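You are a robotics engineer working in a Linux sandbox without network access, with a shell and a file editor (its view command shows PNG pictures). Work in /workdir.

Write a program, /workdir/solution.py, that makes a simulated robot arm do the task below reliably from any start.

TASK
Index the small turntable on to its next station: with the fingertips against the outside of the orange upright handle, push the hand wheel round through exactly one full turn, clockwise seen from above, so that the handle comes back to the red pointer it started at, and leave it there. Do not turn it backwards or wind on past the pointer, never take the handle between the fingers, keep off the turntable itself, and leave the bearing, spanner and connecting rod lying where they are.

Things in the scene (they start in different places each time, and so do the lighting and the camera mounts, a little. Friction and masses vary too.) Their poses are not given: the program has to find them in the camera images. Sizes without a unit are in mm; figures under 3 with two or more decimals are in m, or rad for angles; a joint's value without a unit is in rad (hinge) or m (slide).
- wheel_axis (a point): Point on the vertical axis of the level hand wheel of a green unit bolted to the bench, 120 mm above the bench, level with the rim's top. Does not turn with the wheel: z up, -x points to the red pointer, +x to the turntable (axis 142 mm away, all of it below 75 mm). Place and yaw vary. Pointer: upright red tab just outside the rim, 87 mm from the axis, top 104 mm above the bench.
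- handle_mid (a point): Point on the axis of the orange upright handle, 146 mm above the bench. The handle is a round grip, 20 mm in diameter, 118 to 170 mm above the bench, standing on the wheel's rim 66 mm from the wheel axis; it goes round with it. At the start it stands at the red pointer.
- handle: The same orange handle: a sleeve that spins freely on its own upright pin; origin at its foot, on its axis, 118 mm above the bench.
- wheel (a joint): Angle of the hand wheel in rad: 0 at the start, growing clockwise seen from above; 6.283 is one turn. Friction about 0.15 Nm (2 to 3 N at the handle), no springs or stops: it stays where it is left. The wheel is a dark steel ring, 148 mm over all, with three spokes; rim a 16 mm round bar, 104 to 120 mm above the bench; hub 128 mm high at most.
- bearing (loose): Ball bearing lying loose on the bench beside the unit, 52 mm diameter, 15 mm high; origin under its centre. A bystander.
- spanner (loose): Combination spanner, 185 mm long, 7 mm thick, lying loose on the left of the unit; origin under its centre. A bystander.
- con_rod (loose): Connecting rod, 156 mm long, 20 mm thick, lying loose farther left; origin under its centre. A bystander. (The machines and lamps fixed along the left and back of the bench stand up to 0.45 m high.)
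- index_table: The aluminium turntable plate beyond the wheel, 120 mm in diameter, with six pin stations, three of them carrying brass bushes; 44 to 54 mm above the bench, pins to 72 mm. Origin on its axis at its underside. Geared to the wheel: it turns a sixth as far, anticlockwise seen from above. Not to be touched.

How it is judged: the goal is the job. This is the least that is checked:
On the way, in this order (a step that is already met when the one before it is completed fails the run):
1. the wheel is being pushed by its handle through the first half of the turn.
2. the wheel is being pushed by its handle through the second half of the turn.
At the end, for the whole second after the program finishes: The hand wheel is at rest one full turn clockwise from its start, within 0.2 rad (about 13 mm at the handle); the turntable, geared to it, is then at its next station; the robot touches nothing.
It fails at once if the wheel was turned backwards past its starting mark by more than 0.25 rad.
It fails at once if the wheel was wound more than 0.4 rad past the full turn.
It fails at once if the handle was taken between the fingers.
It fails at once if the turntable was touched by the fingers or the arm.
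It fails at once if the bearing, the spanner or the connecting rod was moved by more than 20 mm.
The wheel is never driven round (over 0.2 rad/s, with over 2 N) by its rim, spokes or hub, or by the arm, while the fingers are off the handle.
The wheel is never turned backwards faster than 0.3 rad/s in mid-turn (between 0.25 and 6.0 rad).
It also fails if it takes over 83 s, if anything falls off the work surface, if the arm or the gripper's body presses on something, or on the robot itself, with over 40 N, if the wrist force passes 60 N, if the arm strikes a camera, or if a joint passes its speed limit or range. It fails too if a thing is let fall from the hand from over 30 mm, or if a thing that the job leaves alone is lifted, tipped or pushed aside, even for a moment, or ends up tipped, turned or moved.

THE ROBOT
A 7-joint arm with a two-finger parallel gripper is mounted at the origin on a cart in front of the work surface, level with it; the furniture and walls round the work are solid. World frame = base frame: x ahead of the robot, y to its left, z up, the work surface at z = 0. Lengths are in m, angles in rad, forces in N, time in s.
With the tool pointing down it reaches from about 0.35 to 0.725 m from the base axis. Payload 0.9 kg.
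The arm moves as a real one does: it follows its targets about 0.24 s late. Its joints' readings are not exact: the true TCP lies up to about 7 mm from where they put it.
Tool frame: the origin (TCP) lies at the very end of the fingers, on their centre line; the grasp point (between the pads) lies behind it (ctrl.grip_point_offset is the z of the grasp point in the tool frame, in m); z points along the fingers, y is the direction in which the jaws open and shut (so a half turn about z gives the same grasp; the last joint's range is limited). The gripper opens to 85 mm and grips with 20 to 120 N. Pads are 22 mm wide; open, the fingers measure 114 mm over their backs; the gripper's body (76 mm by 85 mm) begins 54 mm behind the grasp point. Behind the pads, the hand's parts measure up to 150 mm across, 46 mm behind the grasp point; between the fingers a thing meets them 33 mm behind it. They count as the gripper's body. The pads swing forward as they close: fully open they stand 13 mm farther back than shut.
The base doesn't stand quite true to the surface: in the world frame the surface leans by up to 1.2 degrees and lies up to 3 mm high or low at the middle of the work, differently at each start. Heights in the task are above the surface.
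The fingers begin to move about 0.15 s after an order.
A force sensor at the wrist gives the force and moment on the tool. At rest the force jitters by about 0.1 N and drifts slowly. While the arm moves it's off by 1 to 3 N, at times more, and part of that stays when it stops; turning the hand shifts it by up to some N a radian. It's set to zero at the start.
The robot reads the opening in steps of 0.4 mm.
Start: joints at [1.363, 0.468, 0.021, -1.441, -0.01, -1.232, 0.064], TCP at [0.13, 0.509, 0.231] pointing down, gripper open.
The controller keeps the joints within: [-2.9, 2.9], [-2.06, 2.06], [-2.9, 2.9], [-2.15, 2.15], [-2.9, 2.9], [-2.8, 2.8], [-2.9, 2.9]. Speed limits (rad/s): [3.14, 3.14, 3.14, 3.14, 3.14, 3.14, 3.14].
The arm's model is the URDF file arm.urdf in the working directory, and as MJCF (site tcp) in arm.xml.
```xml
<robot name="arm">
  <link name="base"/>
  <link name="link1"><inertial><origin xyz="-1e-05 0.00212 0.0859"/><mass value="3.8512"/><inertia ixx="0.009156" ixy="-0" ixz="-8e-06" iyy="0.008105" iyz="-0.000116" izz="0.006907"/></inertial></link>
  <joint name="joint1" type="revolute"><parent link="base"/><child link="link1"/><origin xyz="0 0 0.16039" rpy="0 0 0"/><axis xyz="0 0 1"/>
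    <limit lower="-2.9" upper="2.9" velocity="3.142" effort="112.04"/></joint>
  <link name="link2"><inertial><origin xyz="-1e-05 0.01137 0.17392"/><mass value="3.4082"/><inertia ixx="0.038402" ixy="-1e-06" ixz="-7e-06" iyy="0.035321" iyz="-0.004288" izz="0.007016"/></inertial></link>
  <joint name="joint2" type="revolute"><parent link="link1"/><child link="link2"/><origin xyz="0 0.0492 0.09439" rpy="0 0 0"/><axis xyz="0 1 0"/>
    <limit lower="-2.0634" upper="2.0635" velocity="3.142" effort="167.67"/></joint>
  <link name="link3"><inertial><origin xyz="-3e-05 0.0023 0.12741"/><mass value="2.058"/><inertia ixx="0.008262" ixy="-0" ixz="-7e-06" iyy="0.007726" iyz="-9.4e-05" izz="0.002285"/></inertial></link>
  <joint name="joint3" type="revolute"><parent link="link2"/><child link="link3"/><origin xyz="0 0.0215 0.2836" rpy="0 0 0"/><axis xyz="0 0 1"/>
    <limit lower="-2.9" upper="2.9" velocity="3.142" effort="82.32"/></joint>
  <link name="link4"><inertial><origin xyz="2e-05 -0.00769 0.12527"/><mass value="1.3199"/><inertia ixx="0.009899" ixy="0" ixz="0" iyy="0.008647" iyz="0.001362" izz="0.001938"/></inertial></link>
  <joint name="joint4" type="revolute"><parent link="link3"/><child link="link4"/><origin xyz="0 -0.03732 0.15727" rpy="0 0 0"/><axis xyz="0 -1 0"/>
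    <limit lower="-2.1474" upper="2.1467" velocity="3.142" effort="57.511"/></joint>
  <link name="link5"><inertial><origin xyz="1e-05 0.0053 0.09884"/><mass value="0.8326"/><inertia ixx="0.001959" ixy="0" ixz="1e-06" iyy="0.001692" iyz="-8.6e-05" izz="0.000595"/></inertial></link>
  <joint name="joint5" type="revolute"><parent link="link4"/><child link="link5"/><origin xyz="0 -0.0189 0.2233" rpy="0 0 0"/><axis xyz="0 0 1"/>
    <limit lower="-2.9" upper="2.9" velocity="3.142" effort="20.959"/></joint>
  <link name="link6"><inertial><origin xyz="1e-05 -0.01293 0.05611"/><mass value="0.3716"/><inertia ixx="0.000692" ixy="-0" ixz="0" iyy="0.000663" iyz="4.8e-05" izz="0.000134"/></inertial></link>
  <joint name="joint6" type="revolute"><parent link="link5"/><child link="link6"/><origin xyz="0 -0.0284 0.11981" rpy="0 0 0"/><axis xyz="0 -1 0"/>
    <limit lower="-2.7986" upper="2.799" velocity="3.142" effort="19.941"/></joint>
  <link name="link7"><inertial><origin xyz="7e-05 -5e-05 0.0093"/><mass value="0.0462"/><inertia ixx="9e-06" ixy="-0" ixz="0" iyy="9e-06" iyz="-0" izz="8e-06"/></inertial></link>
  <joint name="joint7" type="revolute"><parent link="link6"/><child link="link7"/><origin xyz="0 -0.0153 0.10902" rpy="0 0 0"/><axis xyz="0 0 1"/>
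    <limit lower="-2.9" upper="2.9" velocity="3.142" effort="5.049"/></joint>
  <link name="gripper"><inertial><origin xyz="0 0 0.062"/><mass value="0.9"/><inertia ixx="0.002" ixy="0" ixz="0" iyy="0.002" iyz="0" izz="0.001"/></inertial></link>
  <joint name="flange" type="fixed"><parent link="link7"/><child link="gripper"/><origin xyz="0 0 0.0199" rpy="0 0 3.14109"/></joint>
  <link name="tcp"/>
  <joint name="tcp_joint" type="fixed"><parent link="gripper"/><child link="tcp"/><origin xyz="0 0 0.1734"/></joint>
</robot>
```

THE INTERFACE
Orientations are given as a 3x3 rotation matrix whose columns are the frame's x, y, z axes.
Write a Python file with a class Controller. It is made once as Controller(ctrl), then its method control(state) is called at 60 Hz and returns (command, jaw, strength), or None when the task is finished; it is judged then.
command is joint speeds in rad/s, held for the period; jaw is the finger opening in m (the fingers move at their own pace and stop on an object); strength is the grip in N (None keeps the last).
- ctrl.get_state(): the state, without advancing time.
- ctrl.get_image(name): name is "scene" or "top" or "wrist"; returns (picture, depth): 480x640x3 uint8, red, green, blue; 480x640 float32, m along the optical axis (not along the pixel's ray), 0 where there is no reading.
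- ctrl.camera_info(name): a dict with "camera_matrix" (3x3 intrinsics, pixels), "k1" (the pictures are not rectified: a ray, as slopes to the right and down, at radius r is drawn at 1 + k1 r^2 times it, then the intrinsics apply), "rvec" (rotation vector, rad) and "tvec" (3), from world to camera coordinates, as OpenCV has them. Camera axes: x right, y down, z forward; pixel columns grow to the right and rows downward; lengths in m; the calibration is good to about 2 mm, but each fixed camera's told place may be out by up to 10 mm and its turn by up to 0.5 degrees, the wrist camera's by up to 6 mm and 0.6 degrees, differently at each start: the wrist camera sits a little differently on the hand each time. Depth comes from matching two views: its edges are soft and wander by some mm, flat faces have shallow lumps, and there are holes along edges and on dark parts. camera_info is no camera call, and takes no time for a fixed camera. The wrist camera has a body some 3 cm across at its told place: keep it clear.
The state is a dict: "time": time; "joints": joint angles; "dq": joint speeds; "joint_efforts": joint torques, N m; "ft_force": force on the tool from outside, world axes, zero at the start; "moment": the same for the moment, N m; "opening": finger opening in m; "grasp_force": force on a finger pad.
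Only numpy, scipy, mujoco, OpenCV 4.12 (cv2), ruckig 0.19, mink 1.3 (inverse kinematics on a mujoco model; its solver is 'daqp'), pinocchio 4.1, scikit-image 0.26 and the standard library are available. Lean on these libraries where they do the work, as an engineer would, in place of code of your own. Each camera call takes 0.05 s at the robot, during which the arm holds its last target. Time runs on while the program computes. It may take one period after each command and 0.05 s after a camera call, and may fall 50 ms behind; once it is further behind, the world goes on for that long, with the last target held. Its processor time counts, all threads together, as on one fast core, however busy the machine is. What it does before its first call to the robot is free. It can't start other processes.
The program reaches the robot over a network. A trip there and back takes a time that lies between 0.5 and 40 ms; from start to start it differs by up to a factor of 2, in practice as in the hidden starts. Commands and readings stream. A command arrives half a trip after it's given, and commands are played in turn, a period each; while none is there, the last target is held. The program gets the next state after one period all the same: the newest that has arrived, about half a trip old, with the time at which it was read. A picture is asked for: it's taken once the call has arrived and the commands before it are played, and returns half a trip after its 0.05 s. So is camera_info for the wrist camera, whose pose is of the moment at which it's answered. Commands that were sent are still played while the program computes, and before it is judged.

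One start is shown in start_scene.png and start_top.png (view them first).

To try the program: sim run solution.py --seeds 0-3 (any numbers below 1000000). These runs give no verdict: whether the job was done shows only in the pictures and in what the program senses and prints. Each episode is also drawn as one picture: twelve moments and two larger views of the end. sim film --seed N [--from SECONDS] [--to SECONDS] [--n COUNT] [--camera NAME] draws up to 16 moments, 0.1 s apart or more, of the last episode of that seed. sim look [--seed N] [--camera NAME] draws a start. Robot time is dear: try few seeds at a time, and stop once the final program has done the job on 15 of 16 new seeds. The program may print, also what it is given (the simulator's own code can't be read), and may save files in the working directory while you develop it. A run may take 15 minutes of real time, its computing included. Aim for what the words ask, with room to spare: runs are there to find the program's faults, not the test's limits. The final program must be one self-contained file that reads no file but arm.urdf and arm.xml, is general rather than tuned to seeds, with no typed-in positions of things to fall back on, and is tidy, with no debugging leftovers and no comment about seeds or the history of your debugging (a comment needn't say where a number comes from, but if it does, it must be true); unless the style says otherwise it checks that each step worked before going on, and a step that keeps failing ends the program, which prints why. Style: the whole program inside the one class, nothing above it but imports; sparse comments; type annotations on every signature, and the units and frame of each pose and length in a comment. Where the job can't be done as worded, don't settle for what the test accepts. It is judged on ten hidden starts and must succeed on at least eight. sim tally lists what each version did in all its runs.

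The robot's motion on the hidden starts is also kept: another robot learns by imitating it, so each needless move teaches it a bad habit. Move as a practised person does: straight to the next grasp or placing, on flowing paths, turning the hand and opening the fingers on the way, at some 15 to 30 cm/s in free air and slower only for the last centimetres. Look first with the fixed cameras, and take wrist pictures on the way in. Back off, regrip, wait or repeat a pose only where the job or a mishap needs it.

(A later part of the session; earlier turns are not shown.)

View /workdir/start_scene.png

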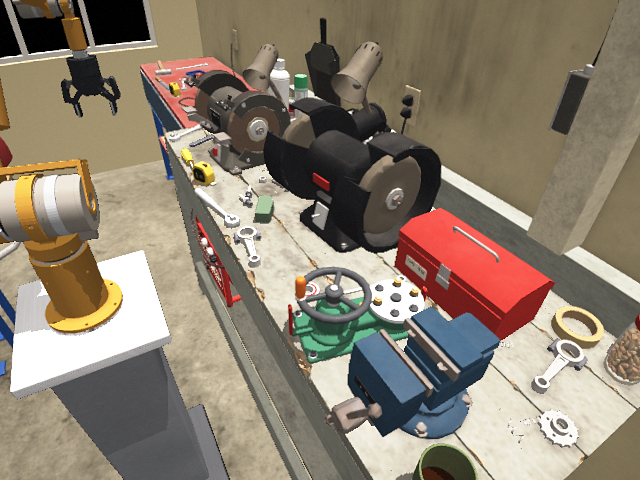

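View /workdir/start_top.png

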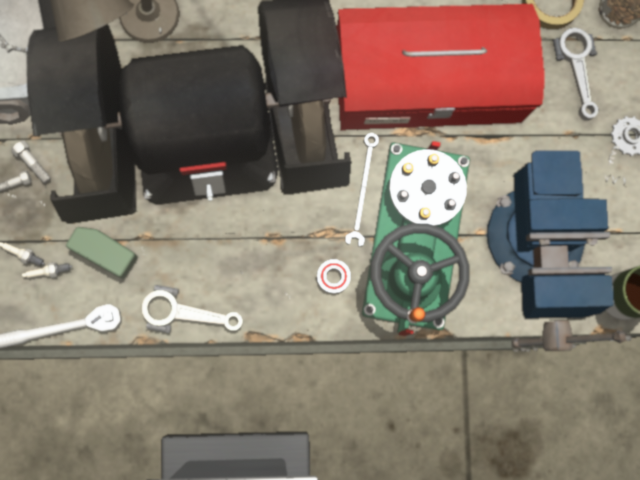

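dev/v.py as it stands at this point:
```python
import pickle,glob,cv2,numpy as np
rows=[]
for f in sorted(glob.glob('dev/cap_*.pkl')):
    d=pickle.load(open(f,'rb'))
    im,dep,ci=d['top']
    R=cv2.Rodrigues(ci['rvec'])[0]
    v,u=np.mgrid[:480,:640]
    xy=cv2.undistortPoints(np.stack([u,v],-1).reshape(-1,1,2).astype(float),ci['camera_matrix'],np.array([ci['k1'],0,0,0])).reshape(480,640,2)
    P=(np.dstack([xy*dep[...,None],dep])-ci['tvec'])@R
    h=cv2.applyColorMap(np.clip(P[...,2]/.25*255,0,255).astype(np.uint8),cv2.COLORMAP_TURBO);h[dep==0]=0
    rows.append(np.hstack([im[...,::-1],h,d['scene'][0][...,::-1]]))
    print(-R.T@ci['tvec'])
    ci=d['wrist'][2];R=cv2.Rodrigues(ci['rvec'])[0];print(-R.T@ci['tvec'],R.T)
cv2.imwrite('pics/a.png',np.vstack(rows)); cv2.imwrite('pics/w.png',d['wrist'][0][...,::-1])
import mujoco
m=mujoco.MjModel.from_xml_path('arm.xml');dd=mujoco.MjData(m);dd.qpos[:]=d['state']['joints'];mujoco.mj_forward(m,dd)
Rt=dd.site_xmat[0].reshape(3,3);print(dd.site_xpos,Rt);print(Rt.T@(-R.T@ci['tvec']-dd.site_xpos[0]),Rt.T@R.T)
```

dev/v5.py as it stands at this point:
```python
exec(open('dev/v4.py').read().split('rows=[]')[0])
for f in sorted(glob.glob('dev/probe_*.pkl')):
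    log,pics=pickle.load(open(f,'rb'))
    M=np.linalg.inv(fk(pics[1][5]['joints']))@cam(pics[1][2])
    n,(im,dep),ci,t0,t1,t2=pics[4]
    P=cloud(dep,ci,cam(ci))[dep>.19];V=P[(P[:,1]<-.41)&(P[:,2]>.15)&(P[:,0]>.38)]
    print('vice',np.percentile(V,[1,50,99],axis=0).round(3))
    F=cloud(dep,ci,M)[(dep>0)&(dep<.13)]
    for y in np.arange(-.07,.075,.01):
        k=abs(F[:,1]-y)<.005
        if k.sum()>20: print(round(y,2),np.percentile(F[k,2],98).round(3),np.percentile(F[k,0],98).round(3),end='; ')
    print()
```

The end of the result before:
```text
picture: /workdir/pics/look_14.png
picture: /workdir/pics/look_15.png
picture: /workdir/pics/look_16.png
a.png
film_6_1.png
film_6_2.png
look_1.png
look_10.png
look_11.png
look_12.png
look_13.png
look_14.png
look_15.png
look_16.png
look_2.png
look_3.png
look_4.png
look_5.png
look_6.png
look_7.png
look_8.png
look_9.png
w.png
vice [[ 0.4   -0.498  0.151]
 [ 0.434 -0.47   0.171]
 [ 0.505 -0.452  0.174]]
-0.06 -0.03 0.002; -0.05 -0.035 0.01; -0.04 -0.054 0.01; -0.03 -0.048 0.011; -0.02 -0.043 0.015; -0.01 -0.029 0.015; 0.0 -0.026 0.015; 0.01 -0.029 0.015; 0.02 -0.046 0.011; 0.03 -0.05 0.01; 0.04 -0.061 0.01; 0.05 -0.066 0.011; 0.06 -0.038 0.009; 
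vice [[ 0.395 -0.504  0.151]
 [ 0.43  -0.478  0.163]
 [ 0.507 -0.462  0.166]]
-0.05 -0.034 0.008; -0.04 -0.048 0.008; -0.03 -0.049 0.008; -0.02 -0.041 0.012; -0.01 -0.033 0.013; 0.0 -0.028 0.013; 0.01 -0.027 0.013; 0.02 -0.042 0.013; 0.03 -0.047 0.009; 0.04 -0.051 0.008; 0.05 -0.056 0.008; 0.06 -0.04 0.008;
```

```bash
cd /workdir; python -c "
import cv2,numpy as np
I=[cv2.imread(f'pics/look_{i}.png') for i in range(1,17)];print(I[0].shape)
I=[cv2.resize(i,(640,480))[80:400,240:640] for i in I]
cv2.imwrite('pics/a.png',np.vstack([np.hstack(I[k:k+4]) for k in range(0,16,4)]))"
```

View /workdir/pics/a.png

```text
(480, 640, 3)
```

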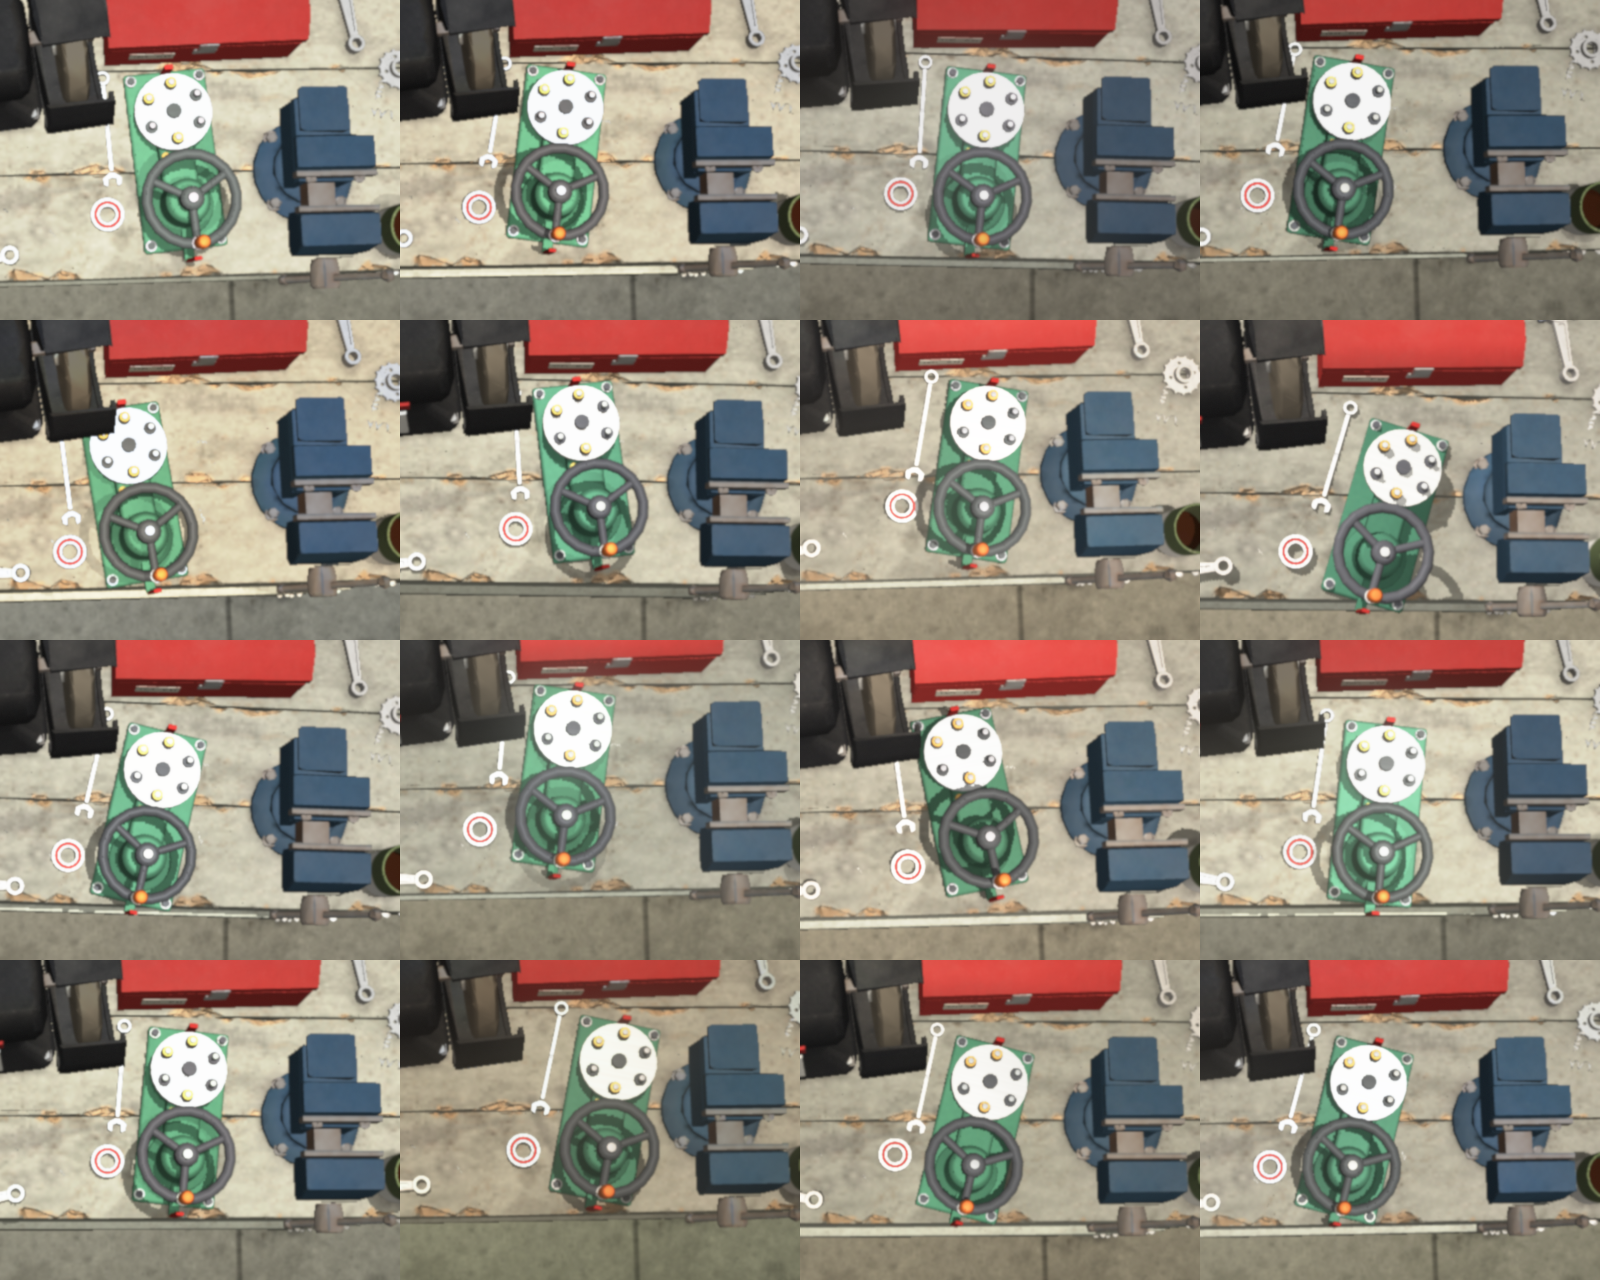

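```bash
cd /workdir; cat > solution.py <<'E'
from collections.abc import Generator
from typing import Any

import cv2
import mink
import mujoco
import numpy as np
import ruckig
from scipy.interpolate import CubicSpline
from scipy.optimize import least_squares


class Controller:
    """Cranks the hand wheel one turn clockwise with the outside of the shut fingertips.

    Lengths are in m, angles in rad, and positions in the world frame unless a comment says otherwise.
    A pose is (x, y, z, yaw) of the TCP, tool pointing down, yaw being the heading of the tool's x axis.
    A bearing is anticlockwise from world x; a turn is clockwise from the handle's starting bearing.
    """

    Motion = Generator[np.ndarray, None, None]  # yields joint speeds, rad/s
    DT = 1 / 60  # s

    CRANK_RADIUS = 0.066  # m, wheel axis to the rim's centre line and to the handle's axis
    RIM_BAR_RADIUS = 0.008  # m
    RIM_TOP = 0.120  # m above the bench
    HANDLE_RADIUS = 0.010  # m
    HANDLE_TOP = 0.050  # m above the rim's top
    PUSH_HEIGHT = 0.024  # m, TCP above the rim's top
    HOVER_HEIGHT = 0.070  # m, TCP above the rim's top
    LOOK_HEIGHT = 0.110  # m, TCP above the rim's top
    INNER_REACH = 0.39  # m, TCP from the base axis halfway through the swing to the wheel
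    PAD_HALF_WIDTH = 0.011  # m, along tool x
    FINGER_THICKNESS = 0.014  # m, along tool y
    HAND_BOXES = ((0.038, 0.043), (0.020, 0.075))  # m, tool x, y half sizes of the body and the knuckles
    HAND_ABOVE_TCP = 0.055  # m, where those boxes begin
    LEAD = float(np.arcsin((HANDLE_RADIUS + FINGER_THICKNESS) / CRANK_RADIUS))  # rad, handle ahead of the TCP

    FREE_SPEED = 0.30  # m/s
    NEAR_SPEED = 0.14  # m/s
    TOUCH_SPEED = 0.06  # m/s
    PICTURE_AGE = 0.03  # s, by which a picture is older than the state that follows it
    JAM_FORCE = 20.0  # N
    TOLERANCE = 0.10  # rad of the wheel
    ATTEMPTS = 3

    class Failure(Exception):
        """A step did not work."""

    def __init__(self, ctrl: Any) -> None:
        model = mujoco.MjModel.from_xml_path("arm.xml")
        self.ctrl = ctrl
        self.target = mink.Configuration(model)
        self.measured = mink.Configuration(model)
        self.tcp_task = mink.FrameTask("tcp", "site", position_cost=1.0, orientation_cost=0.3)
        self.posture_task = mink.PostureTask(model, cost=[0, 0, 0.02, 0, 0.02, 0, 0])
        self.limits = [
            mink.ConfigurationLimit(model, min_distance_from_limits=0.03),
            mink.VelocityLimit(model, {model.joint(i).name: 2.0 for i in range(model.njnt)}),
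        ]
        self.timer = ruckig.Ruckig(1, self.DT)
        self.progress = ruckig.InputParameter(1)  # m along the path
        self.progress.max_acceleration = [0.6]
        self.progress.max_jerk = [4.0]

        self.state = ctrl.get_state()
        self.target.update(self.state["joints"])
        self.posture_task.set_target(self.state["joints"])
        self.lenses = {name: ctrl.camera_info(name) for name in ("top", "wrist")}
        self.rays = {name: self._pixel_rays(info) for name, info in self.lenses.items()}
        tool = self._tool_frame(self.state["joints"])
        self.mount = np.linalg.inv(tool) @ self._camera_frame(self.lenses["wrist"])  # wrist camera, tool frame
        self.pose = np.append(tool[:3, 3], np.arctan2(tool[1, 0], tool[0, 0]))  # last pose commanded
        self.path: CubicSpline | None = None  # pose against distance, m
        self.axis = np.zeros(3)  # wheel axis at the rim's top
        self.home = 0.0  # bearing of the handle at the start
        self.yaw = 0.0  # of the hand while at the wheel
        self.job = self._index_table()

    def control(self, state: dict[str, Any]) -> tuple[np.ndarray, float, float] | None:
        self.state = state
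        try:
            return next(self.job), 0.0, 20.0
        except self.Failure as failure:
            print(f"Stopped: {failure}")
        except StopIteration:
            pass
        return None

    # The job

    def _index_table(self) -> Motion:
        self._survey_from_top()
        yield from self._swing_to_wheel()
        yield from self._survey_from_wrist()
        turn = 0.0
        for _ in range(self.ATTEMPTS):
            try:
                yield from self._crank(turn)
                yield from self._lift_off()
            except self.Failure as failure:
                print(f"Push broken off: {failure}")
                yield from self._lift_off(to_look=True)
            turn = yield from self._check_turn()
            if turn > 2 * np.pi + self.TOLERANCE:
                raise self.Failure(f"the handle is {turn - 2 * np.pi:.2f} rad past the pointer")
            if turn > 2 * np.pi - self.TOLERANCE:
                print(f"Done: the wheel has turned {turn:.3f} rad")
                return
        raise self.Failure(f"the wheel has turned only {turn:.2f} rad after {self.ATTEMPTS} pushes")

    def _swing_to_wheel(self) -> Motion:
        """Swing round the base, inside the machines, and arrive over the handle already sinking."""
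        look = self._orbit(0.0, self.LOOK_HEIGHT)
        via = (self.pose + look) / 2
        via[:2] *= max(1.0, self.INNER_REACH / np.linalg.norm(via[:2]))
        onward = self._orbit(-self.LEAD, self.HOVER_HEIGHT + 0.02) - look
        marks = self._plan([via, look], onward / np.linalg.norm(onward[:3]))
        yield from self._advance(marks[-1], self.FREE_SPEED, self.NEAR_SPEED)

    def _crank(self, turn: float) -> Motion:
        """Sink in behind the handle, which stands at `turn`, and push it round to the pointer."""
        touch, end = turn - self.LEAD, 2 * np.pi - self.LEAD
        entry = [
            self._orbit(touch - 0.24, self.HOVER_HEIGHT),
            self._orbit(touch - 0.30, self.PUSH_HEIGHT + 0.020),
            self._orbit(touch - 0.18, self.PUSH_HEIGHT + 0.003),
        ]
        turns = np.linspace(touch, end, 2 + int((end - touch) / 0.2))
        marks = self._plan(entry + [self._orbit(t, self.PUSH_HEIGHT) for t in turns])
        self.reached = turn
        touch_mark = marks[len(entry)]
        if marks[-1] - touch_mark > 0.02:
            yield from self._advance(touch_mark, self.NEAR_SPEED, self.TOUCH_SPEED)
        yield from self._advance(marks[-1], self.NEAR_SPEED, 0.0)
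        yield from self._settle()

    # Motion
E
echo
```

```bash
cd /workdir; python - <<'E'
s=open('solution.py').read()
s=s[:s.index('    # The job')]
s=s.replace("""        self.yaw = 0.0  # of the hand while at the wheel
""","""        self.turn = 0.0  # of the handle when last seen
        self.yaw = 0.0  # of the hand while at the wheel
""").replace("""    INNER_REACH""","""    OVERVIEW_HEIGHT = 0.170  # m, TCP above the rim's top; the whole wheel is in view
    INNER_REACH""")
s+='''    # The job

    def _index_table(self) -> Motion:
        self._survey_from_top()
        yield from self._swing_to_wheel()
        self._survey_from_wrist()
        for _ in range(self.ATTEMPTS):
            try:
                yield from self._crank()
                yield from self._lift_off()
                self._read_turn(refit_axis=True)
            except self.Failure as failure:
                print(f"Push broken off: {failure}")
                yield from self._back_out()
                self._read_turn(refit_axis=True)
            if self.turn > 2 * np.pi + self.TOLERANCE:
                raise self.Failure(f"the handle is {self.turn - 2 * np.pi:.2f} rad past the pointer")
            if self.turn > 2 * np.pi - self.TOLERANCE:
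                print(f"Done: the wheel has turned {self.turn:.3f} rad")
                return
        raise self.Failure(f"the wheel has turned only {self.turn:.2f} rad after {self.ATTEMPTS} pushes")

    def _swing_to_wheel(self) -> Motion:
        """Swing round the base, short of the machines, and arrive over the handle already sinking."""
        look = self._orbit(0.0, self.LOOK_HEIGHT)
        via = (self.pose + look) / 2
        via[:2] *= max(1.0, self.INNER_REACH / np.linalg.norm(via[:2]))
        onward = self._orbit(-0.5, self.LOOK_HEIGHT - 0.008) - look
        marks = self._plan([via, look], onward / np.linalg.norm(onward[:3]))
        yield from self._advance(marks[-1], self.FREE_SPEED, self.NEAR_SPEED)

    def _crank(self) -> Motion:
        """Sink in behind the handle and push it round to the pointer."""
        touch, end = self.turn - self.LEAD, 2 * np.pi - self.LEAD  # turns of the TCP
        entry = [
            self._orbit(touch - 0.24, self.HOVER_HEIGHT + 0.010),
            self._orbit(touch - 0.31, self.PUSH_HEIGHT + 0.022),
            self._orbit(touch - 0.19, self.PUSH_HEIGHT + 0.003),
        ]
        turns = np.linspace(touch, end, 2 + int((end - touch) / 0.2))
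        marks = self._plan(entry + [self._orbit(turn, self.PUSH_HEIGHT) for turn in turns])[len(entry):]
        if end - touch > 0.3:
            yield from self._advance(marks[0], self.NEAR_SPEED, self.TOUCH_SPEED)
        if touch < 0.75 * np.pi:
            yield from self._advance(np.interp(np.pi, turns, marks), self.NEAR_SPEED, self.NEAR_SPEED)
            handle = self._read_turn(refit_axis=False)
            if np.linalg.norm(handle - self._tcp()[:2]) > 0.04:
                raise self.Failure("the fingers have lost the handle")
        yield from self._advance(marks[-1], self.NEAR_SPEED, 0.0)
        yield from self._settle()

    def _lift_off(self) -> Motion:
        end = 2 * np.pi - self.LEAD
        marks = self._plan([
            self._orbit(end - 0.10, self.PUSH_HEIGHT + 0.010),
            self._orbit(end - 0.22, self.LOOK_HEIGHT),
        ])
        yield from self._advance(marks[-1], self.FREE_SPEED, 0.0)
        yield from self._settle()

    def _back_out(self) -> Motion:
        """Return the target to where the hand really is, then rise to see the whole wheel."""
        self.progress.current_velocity = self.progress.current_acceleration = [0.0]
        here = np.append(self._tcp(), self.yaw)
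        while (gap := np.linalg.norm(here - self.pose)) > 1e-6:
            yield self._command(self.pose + (here - self.pose) * min(1.0, self.FREE_SPEED * self.DT / gap))
        above = here + [0.0, 0.0, self.HOVER_HEIGHT, 0.0]
        marks = self._plan([(here + above) / 2, above, self._orbit(0.0, self.OVERVIEW_HEIGHT)])
        yield from self._advance(marks[-1], self.NEAR_SPEED, 0.0, guarded=False)
        yield from self._settle()

    # Motion

    def _orbit(self, turn: float, height: float) -> np.ndarray:
        """Pose over the handle's circle at `turn`, `height` above the rim's top."""
        bearing = self.home - turn
        offset = [self.CRANK_RADIUS * np.cos(bearing), self.CRANK_RADIUS * np.sin(bearing), height]
        return np.append(self.axis + offset, self.yaw)

    def _plan(self, poses: list[np.ndarray], end_slope: np.ndarray | None = None) -> np.ndarray:
        """Lay a path on from the present motion through `poses`; returns the distance to each, m."""
        knots = np.array([self.pose, *poses])
        marks = np.cumsum(np.linalg.norm(np.diff(knots[:, :3], axis=0), axis=1))
        moving = self.progress.current_velocity[0] > 1e-3
        start = (1, self.path(self.progress.current_position[0], 1)) if moving else "natural"
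        end = "natural" if end_slope is None else (1, end_slope)
        self.path = CubicSpline(np.append(0.0, marks), knots, bc_type=(start, end))
        self.progress.current_position = [0.0]
        return marks

    def _advance(self, mark: float, top_speed: float, end_speed: float, guarded: bool = True) -> Motion:
        """Follow the path up to the distance `mark`, m, and pass it at `end_speed`, m/s."""
        self.progress.target_position = [mark]
        self.progress.target_velocity = [end_speed]
        self.progress.max_velocity = [top_speed]
        step = ruckig.OutputParameter(1)
        self.timer.reset()
        result = ruckig.Result.Working
        while result == ruckig.Result.Working:
            force = np.linalg.norm(self.state["ft_force"])
            if guarded and force > self.JAM_FORCE:
                raise self.Failure(f"the hand met a force of {force:.0f} N")
            result = self.timer.update(self.progress, step)
            step.pass_to_input(self.progress)
            yield self._command(self.path(step.new_position[0]))

    def _settle(self) -> Motion:
        """Let the lagging arm catch up with its target."""
        for _ in range(round(1.0 / self.DT)):
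            if np.linalg.norm(self._tcp() - self.pose[:3]) < 0.002:
                return
            yield self._command(self.pose)
        raise self.Failure("the arm did not reach its target")

    def _command(self, pose: np.ndarray) -> np.ndarray:
        """Joint speeds, rad/s, that bring the arm's target to `pose` in one period."""
        self.pose = pose
        down = mink.SO3.from_z_radians(pose[3]) @ mink.SO3.from_x_radians(np.pi)
        self.tcp_task.set_target(mink.SE3.from_rotation_and_translation(down, pose[:3]))
        tasks = [self.tcp_task, self.posture_task]
        speeds = mink.solve_ik(self.target, tasks, self.DT, "daqp", damping=1e-6, limits=self.limits)
        self.target.integrate_inplace(speeds, self.DT)
        return speeds

    def _tool_frame(self, joints: np.ndarray) -> np.ndarray:
        """4x4 pose of the tool in the world."""
        self.measured.update(joints)
        return self.measured.get_transform_frame_to_world("tcp", "site").as_matrix()

    def _tcp(self) -> np.ndarray:
        return self._tool_frame(self.state["joints"])[:3, 3]

    # Perception

    def _survey_from_top(self) -> None:
        """Find the orange blob that stands on a ring of the wheel's size, and a safe yaw for the hand."""
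        cloud, orange = self._picture("top")
        cloud = self._transform(self._camera_frame(self.lenses["top"]), cloud)
        above_rim = cloud[..., 2] - self.RIM_TOP
        level = cloud[np.abs(above_rim + 0.005) < 0.03][:, :2]
        count, labels = cv2.connectedComponents((orange & (np.abs(above_rim - 0.035) < 0.05)).astype(np.uint8))
        bearings = np.linspace(0.0, 2 * np.pi, 72, endpoint=False)
        spokes = self.CRANK_RADIUS * np.column_stack([np.cos(bearings), np.sin(bearings)])
        candidates = []
        for label in np.flatnonzero(np.bincount(labels.ravel(), minlength=count)[1:] >= 8) + 1:
            handle = np.median(cloud[labels == label][:, :2], axis=0)
            near = level[np.linalg.norm(level - handle, axis=1) < 3 * self.CRANK_RADIUS]
            for centre in handle + spokes:
                off_rim = np.linalg.norm(near - centre, axis=1) - self.CRANK_RADIUS
                score = np.sum(np.abs(off_rim) < 0.008) - np.sum(np.abs(off_rim - 0.022) < 0.008)
                candidates.append((score, *centre, *handle))
        if not candidates:
            raise self.Failure("the top camera sees no orange handle")
        best = np.array(max(candidates))
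        self.axis = self._fit_rim(cloud, np.append(best[1:3], self.RIM_TOP))
        self.home = self._bearing(best[3:])
        self.yaw = self._clear_yaw(cloud)

    def _clear_yaw(self, cloud: np.ndarray) -> float:
        """Yaw that faces the axis from the pointer, or the nearest that keeps the hand off tall things."""
        cloud = cloud - self.axis
        tall = cloud[..., 2] > self.PUSH_HEIGHT + self.HAND_ABOVE_TCP
        obstacles = cloud[tall & (np.linalg.norm(cloud[..., :2], axis=-1) < 0.2)][:, :2]
        options = []
        facing = (self.home % (2 * np.pi)) - np.pi
        for twist in np.linspace(-0.6, 0.6, 13):
            cos, sin = np.cos(facing + twist), np.sin(facing + twist)
            local = np.abs(obstacles @ [[cos, -sin], [sin, cos]])
            gaps = [np.linalg.norm(np.maximum(local - box, 0.0), axis=1) for box in self.HAND_BOXES]
            clearance = np.min(gaps, initial=1.0) - self.CRANK_RADIUS
            options.append((min(clearance, 0.025) - 0.005 * abs(twist), facing + twist))
        merit, yaw = max(options)
        if merit < 0.0:
            raise self.Failure("there is no room for the hand round the wheel")
        return yaw

    def _survey_from_wrist(self) -> None:
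        """Correct the wrist camera's place from the fingertips, then measure the wheel with it."""
        if self.state["opening"] > 0.003:
            raise self.Failure("the fingers did not shut")
        cloud, orange, tool = self._wrist_picture()
        self.mount[:2, 3] -= self._fingertip_offset(self._transform(self.mount, cloud))
        cloud = self._transform(tool @ self.mount, cloud)
        self.axis = self._fit_rim(cloud, self.axis)
        self.home = self._bearing(self._fit_handle(cloud[orange]))

    def _read_turn(self, refit_axis: bool) -> np.ndarray:
        """Update the turn from a wrist picture; returns the handle's x, y."""
        cloud, orange, tool = self._wrist_picture()
        cloud = self._transform(tool @ self.mount, cloud)
        if refit_axis:
            self.axis = self._fit_rim(cloud, self.axis)
        handle = self._fit_handle(cloud[orange])
        least = self.turn - 0.5  # the wheel only goes forwards
        self.turn = least + (self.home - self._bearing(handle) - least) % (2 * np.pi)
        return handle

    def _fingertip_offset(self, cloud: np.ndarray) -> np.ndarray:
        """Tool x, y by which the shut pads, in a cloud in the tool frame, appear off their true place."""
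        pads = cloud[np.all(np.abs(cloud - [self.PAD_HALF_WIDTH, 0.0, -0.021]) < [0.012, 0.018, 0.008], axis=-1)]
        if len(pads) < 30:
            raise self.Failure("the wrist camera does not see the fingertips")
        side = pads[pads[:, 0] > np.percentile(pads[:, 0], 90) - 0.002]  # the pads' sides that face the camera
        return np.array([np.median(side[:, 0]) - self.PAD_HALF_WIDTH, np.percentile(side[:, 1], [5, 95]).mean()])

    def _fit_rim(self, cloud: np.ndarray, axis: np.ndarray) -> np.ndarray:
        """Wheel axis at the rim's top, from a torus fitted to the cloud near the guess `axis`."""

        def off_rim(axis: np.ndarray, points: np.ndarray) -> np.ndarray:
            return np.linalg.norm(points[:, :2] - axis[:2], axis=1) - self.CRANK_RADIUS

        def off_torus(axis: np.ndarray, points: np.ndarray) -> np.ndarray:
            rise = np.maximum(points[:, 2] - axis[2] + self.RIM_BAR_RADIUS, 0.0)
            return np.hypot(off_rim(axis, points), rise) - self.RIM_BAR_RADIUS

        def off_circle(centre: np.ndarray, points: np.ndarray) -> np.ndarray:
            return off_rim(centre, points)

        level = cloud[np.abs(cloud[..., 2] - axis[2] + 0.004) < 0.022]
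        for band in (0.030, 0.018, 0.012):
            rim = level[np.abs(off_rim(axis, level)) < band]
            if len(rim) < 100:
                raise self.Failure("the wheel's rim is not in sight")
            rim = rim[:: 1 + len(rim) // 600]
            centre = least_squares(off_rim, axis[:2], args=(rim,), loss="soft_l1", f_scale=0.005).x
            axis = np.append(centre, np.percentile(rim[:, 2], 80))
        return axis

    def _fit_handle(self, orange: np.ndarray) -> np.ndarray:
        """x, y of the handle's axis, from a round-topped post fitted to the orange points above the rim."""
        relative = orange - self.axis
        on_circle = np.abs(np.linalg.norm(relative[:, :2], axis=1) - self.CRANK_RADIUS) < 0.02
        post = orange[on_circle & (relative[:, 2] > 0.008) & (relative[:, 2] < self.HANDLE_TOP + 0.015)]
        if len(post) < 25:
            raise self.Failure("the wrist camera does not see the handle")
        dome = np.maximum(post[:, 2] - np.percentile(post[:, 2], 98) + self.HANDLE_RADIUS, 0.0)

        def off_post(centre: np.ndarray) -> np.ndarray:
            return np.hypot(np.linalg.norm(post[:, :2] - centre, axis=1), dome) - self.HANDLE_RADIUS

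        guess = np.median(post[dome > 0, :2], axis=0)
        handle = least_squares(off_post, guess, loss="soft_l1", f_scale=0.001).x
        if abs(np.linalg.norm(handle - self.axis[:2]) - self.CRANK_RADIUS) > 0.008:
            raise self.Failure("the handle seen does not stand on the rim")
        return handle

    def _bearing(self, point: np.ndarray) -> float:
        return float(np.arctan2(point[1] - self.axis[1], point[0] - self.axis[0]))

    def _wrist_picture(self) -> tuple[np.ndarray, np.ndarray, np.ndarray]:
        """As `_picture`, with the tool's 4x4 pose in the world when it was taken."""
        cloud, orange = self._picture("wrist")
        self.state = self.ctrl.get_state()
        return cloud, orange, self._tool_frame(self.state["joints"] - self.PICTURE_AGE * self.state["dq"])

    def _picture(self, name: str) -> tuple[np.ndarray, np.ndarray]:
        """Every second pixel as a point in the camera frame (NaN without depth), and which are orange."""
        picture, depth = (image[::2, ::2] for image in self.ctrl.get_image(name))
        hsv = cv2.cvtColor(np.ascontiguousarray(picture), cv2.COLOR_RGB2HSV)
        orange = cv2.inRange(hsv, (6, 130, 50), (26, 255, 255)) > 0
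        return self.rays[name] * np.where(depth > 0, depth, np.nan)[..., None], orange

    @staticmethod
    def _pixel_rays(info: dict[str, Any]) -> np.ndarray:
        """Ray through every second pixel, in the camera frame, at unit depth."""
        pixels = np.dstack(np.meshgrid(np.arange(0.0, 640, 2), np.arange(0.0, 480, 2)))
        distortion = np.array([info["k1"], 0.0, 0.0, 0.0])
        slopes = cv2.undistortPoints(pixels.reshape(-1, 1, 2), info["camera_matrix"], distortion)
        return np.dstack([slopes.reshape(pixels.shape), np.ones(pixels.shape[:2])])

    @staticmethod
    def _camera_frame(info: dict[str, Any]) -> np.ndarray:
        """4x4 pose of a camera in the world."""
        view = np.eye(4)
        view[:3, :3] = cv2.Rodrigues(info["rvec"])[0]
        view[:3, 3] = info["tvec"]
        return np.linalg.inv(view)

    @staticmethod
    def _transform(frame: np.ndarray, cloud: np.ndarray) -> np.ndarray:
        return cloud @ frame[:3, :3].T + frame[:3, 3]
'''
a=s.index("        def off_torus");b=s.index("        level = cloud[np.abs(cloud[..., 2] - axis[2] + 0.004)")
s=s[:a]+s[b:]
s=s.replace("from a torus fitted","from a circle fitted").replace("    RIM_BAR_RADIUS = 0.008  # m\n","")
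open('solution.py','w').write(s)
E
cat > dev/off.py <<'E'
import pickle,glob,sys,time,numpy as np
sys.path.insert(0,'.')
from solution import Controller
np.set_printoptions(precision=4,suppress=True)
class Fake:
    def __init__(s,d): s.d=d; s.st=d['state']
    def get_state(s): return s.st
    def camera_info(s,n): return s.d[n][2]
    def get_image(s,n): return s.d[n][:2]
for f in sorted(glob.glob('dev/cap_*.pkl')):
    t=time.process_time();c=Controller(Fake(pickle.load(open(f,'rb'))));t1=time.process_time();c._survey_from_top();print(c.axis,c.home,c.yaw,t1-t,time.process_time()-t1)
for f in sorted(glob.glob('dev/probe_*.pkl')):
    log,pics=pickle.load(open(f,'rb'))
    for k in range(2,6):
        F=Fake({'state':pics[1][5],'top':pics[0][1]+(pics[0][2],),'wrist':pics[1][1]+(pics[1][2],)})
        c=Controller(F);c._survey_from_top()
        if k==2:print('top',c.axis,c.home,c.yaw)
        F.d['wrist']=pics[k][1];F.st=c.state=pics[k][4]
        m=c.mount.copy();t=time.process_time();c._survey_from_wrist();t=time.process_time()-t;h=c._read_turn(True)
        print(c.axis,round(c.home,3),(c.mount-m)[:2,3],np.linalg.norm(h-c.axis[:2]).round(4),round(t,3))
# dry run of the path
import mujoco
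F=Fake({'state':pics[1][5],'top':pics[0][1]+(pics[0][2],),'wrist':pics[1][1]+(pics[1][2],)})
c=Controller(F);c._survey_from_top();P=[]
c._read_turn=lambda refit_axis:c._tcp()[:2]
for g in (c._swing_to_wheel(),c._crank(),c._lift_off()):
    for v in g:
        c.state=dict(c.state,joints=c.target.q.copy());P.append(np.r_[c.pose,abs(v).max()])
P=np.array(P);V=np.linalg.norm(np.diff(P[:,:3],axis=0),axis=1)*60
for i in range(0,len(V),6):print(round(i/60,2),P[i],V[i].round(3))
E
OMP_NUM_THREADS=1 python dev/off.py
```

```text
[ 0.4405 -0.247   0.1129] -2.9204511271374294 0.22114152645236373 0.024252472999999997 0.03507576300000004
[ 0.4186 -0.3258  0.1193] -3.1232701578534514 0.018322495736341704 0.019775444999999947 0.01919184500000004
[ 0.4547 -0.3131  0.1224] 2.8442116266497286 -0.2973810269400645 0.019595017000000103 0.018626846999999946
[ 0.4358 -0.3095  0.1243] 2.887212022194843 -0.25438063139494993 0.01866763299999996 0.01697361399999997
top [ 0.4405 -0.247   0.1129] -2.9204511271374294 0.22114152645236373
[ 0.4509 -0.2567  0.1209] -2.889 [0.0026 0.0025] 0.0662 0.015
[ 0.4502 -0.2572  0.1209] -2.911 [0.0026 0.0027] 0.0652 0.015
[ 0.4499 -0.2556  0.1211] -2.933 [0.0026 0.0025] 0.0648 0.014
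[ 0.4498 -0.2557  0.1211] -2.931 [0.0026 0.0026] 0.0648 0.016
top [ 0.4358 -0.3095  0.1243] 2.887212022194843 -0.25438063139494993
[ 0.4355 -0.3109  0.1154] 2.934 [ 0.0049 -0.0023] 0.0667 0.013
[ 0.4354 -0.3109  0.115 ] 2.92 [ 0.0048 -0.0022] 0.0666 0.014
[ 0.4359 -0.3094  0.1149] 2.907 [ 0.0049 -0.0022] 0.0671 0.014
[ 0.4359 -0.3094  0.1149] 2.909 [ 0.0048 -0.0023] 0.067 0.014
0.0 [0.1297 0.5086 0.2309 1.3211 0.0766] 0.001
0.1 [0.1304 0.5078 0.2308 1.3193 0.0505] 0.033
0.2 [0.1341 0.5034 0.2307 1.3102 0.1686] 0.094
0.3 [0.142  0.4943 0.2303 1.2912 0.2833] 0.157
0.4 [0.1538 0.4804 0.2298 1.2622 0.3798] 0.219
0.5 [0.1697 0.4618 0.2292 1.2232 0.4647] 0.28
0.6 [0.1886 0.4391 0.2284 1.1757 0.5577] 0.31
0.7 [0.2083 0.4151 0.2277 1.1251 0.5918] 0.309
0.8 [0.2274 0.3909 0.2271 1.0736 0.6166] 0.308
0.9 [0.246  0.3665 0.2267 1.0212 0.6386] 0.305
1.0 [0.2638 0.3418 0.2264 0.9676 0.6576] 0.303
1.1 [0.2807 0.3168 0.2264 0.9126 0.6736] 0.3
1.2 [0.2966 0.2915 0.2266 0.8561 0.6869] 0.298
1.3 [0.3115 0.2658 0.2271 0.7978 0.6979] 0.296
1.4 [0.325  0.2397 0.2278 0.7376 0.7074] 0.294
1.5 [0.3373 0.213  0.2289 0.6753 0.716 ] 0.293
1.6 [0.348  0.1859 0.2304 0.6106 0.7248] 0.292
1.7 [0.3571 0.1581 0.2323 0.5433 0.7348] 0.293
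1.8 [0.3645 0.1298 0.2346 0.4735 0.7469] 0.295
1.9 [0.3703 0.101  0.2372 0.4017 0.7609] 0.297
2.0 [0.3746 0.0716 0.2399 0.329  0.7752] 0.299
2.1 [0.3776 0.0418 0.2427 0.2564 0.7881] 0.302
2.2 [0.3795 0.0117 0.2454 0.1849 0.7976] 0.304
2.3 [ 0.3804 -0.0186  0.2478  0.1154  0.8018] 0.306
2.4 [ 0.3805 -0.0492  0.2498  0.0489  0.799 ] 0.307
2.5 [ 0.38   -0.0798  0.2513 -0.0135  0.7881] 0.307
2.6 [ 0.379  -0.1105  0.2521 -0.071   0.7686] 0.307
2.7 [ 0.3777 -0.1412  0.2521 -0.1224  0.7404] 0.307
2.8 [ 0.3762 -0.1717  0.2511 -0.1667  0.7043] 0.305
2.9 [ 0.3747 -0.2021  0.249  -0.2031  0.6616] 0.304
3.0 [ 0.3734 -0.2315  0.2457 -0.23    0.5796] 0.279
3.1 [ 0.3726 -0.2568  0.2419 -0.2456  0.4367] 0.221
3.2 [ 0.3721 -0.276   0.2382 -0.2524  0.3051] 0.164
3.3 [ 0.372  -0.2907  0.2349 -0.2543  0.239 ] 0.14
3.4 [ 0.372  -0.3042  0.2304 -0.2544  0.2312] 0.146
3.5 [ 0.3725 -0.3168  0.2228 -0.2544  0.2471] 0.147
3.6 [ 0.3732 -0.3272  0.2128 -0.2544  0.241 ] 0.142
3.7 [ 0.3744 -0.3342  0.2009 -0.2544  0.2737] 0.136
3.8 [ 0.3755 -0.3372  0.1875 -0.2544  0.3377] 0.141
3.9 [ 0.3759 -0.3371  0.173  -0.2544  0.401 ] 0.153
4.0 [ 0.3746 -0.3344  0.1582 -0.2544  0.4059] 0.134
4.1 [ 0.3723 -0.3271  0.15   -0.2544  0.299 ] 0.092
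4.2 [ 0.3707 -0.3196  0.1485 -0.2544  0.178 ] 0.065
4.3 [ 0.3699 -0.3133  0.1482 -0.2544  0.1462] 0.067
4.4 [ 0.37   -0.3052  0.1483 -0.2544  0.1858] 0.108
4.5 [ 0.372  -0.2929  0.1483 -0.2544  0.2697] 0.139
4.6 [ 0.3769 -0.2799  0.1483 -0.2544  0.2963] 0.14
4.7 [ 0.3845 -0.2681  0.1483 -0.2544  0.2982] 0.14
4.8 [ 0.3943 -0.2582  0.1483 -0.2544  0.2812] 0.14
4.9 [ 0.4061 -0.2506  0.1483 -0.2544  0.2469] 0.14
5.0 [ 0.4192 -0.2456  0.1483 -0.2544  0.3144] 0.14
5.1 [ 0.433  -0.2436  0.1483 -0.2544  0.3877] 0.14
5.2 [ 0.447  -0.2445  0.1483 -0.2544  0.4434] 0.14
5.3 [ 0.4605 -0.2483  0.1483 -0.2544  0.4797] 0.14
5.4 [ 0.4728 -0.2548  0.1483 -0.2544  0.4955] 0.14
5.5 [ 0.4835 -0.2639  0.1483 -0.2544  0.4903] 0.14
5.6 [ 0.4921 -0.275   0.1483 -0.2544  0.4639] 0.14
5.7 [ 0.4981 -0.2876  0.1483 -0.2544  0.4169] 0.14
5.8 [ 0.5013 -0.3012  0.1483 -0.2544  0.3505] 0.14
5.9 [ 0.5016 -0.3152  0.1483 -0.2544  0.2671] 0.14
6.0 [ 0.4989 -0.3289  0.1483 -0.2544  0.2284] 0.14
6.1 [ 0.4934 -0.3418  0.1483 -0.2544  0.2337] 0.14
6.2 [ 0.4853 -0.3532  0.1483 -0.2544  0.2323] 0.14
6.3 [ 0.475  -0.3627  0.1483 -0.2544  0.2244] 0.14
6.4 [ 0.4629 -0.3697  0.1483 -0.2544  0.2517] 0.14
6.5 [ 0.4496 -0.3741  0.1483 -0.2544  0.3377] 0.14
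6.6 [ 0.4357 -0.3755  0.1483 -0.2544  0.4071] 0.14
6.7 [ 0.4217 -0.374   0.1483 -0.2544  0.4574] 0.14
6.8 [ 0.4085 -0.3696  0.1483 -0.2544  0.4873] 0.14
6.9 [ 0.3964 -0.3624  0.1483 -0.2544  0.4962] 0.14
7.0 [ 0.3861 -0.3529  0.1483 -0.2544  0.4836] 0.14
7.1 [ 0.3781 -0.3415  0.1483 -0.2544  0.4518] 0.14
7.2 [ 0.3729 -0.3294  0.1483 -0.2544  0.3394] 0.112
7.3 [ 0.3709 -0.3207  0.1483 -0.2544  0.1654] 0.055
7.4 [ 0.3703 -0.3175  0.1483 -0.2544  0.0345] 0.009
7.5 [ 0.3703 -0.3173  0.1483 -0.2544  0.0005] 0.001
7.6 [ 0.3704 -0.3179  0.1492 -0.2544  0.0647] 0.032
7.7 [ 0.3709 -0.321   0.1538 -0.2544  0.2199] 0.09
7.8 [ 0.3719 -0.3264  0.1637 -0.2544  0.3825] 0.146
7.9 [ 0.3728 -0.3313  0.1792 -0.2544  0.4968] 0.183
8.0 [ 0.3733 -0.3332  0.1979 -0.2544  0.506 ] 0.187
8.1 [ 0.3735 -0.3328  0.2153 -0.2544  0.4088] 0.147
8.2 [ 0.3736 -0.332   0.2274 -0.2544  0.2465] 0.085
8.3 [ 0.3736 -0.3315  0.2332 -0.2544  0.0851] 0.025
8.4 [ 0.3736 -0.3314  0.2343 -0.2544  0.0033] 0.0
```

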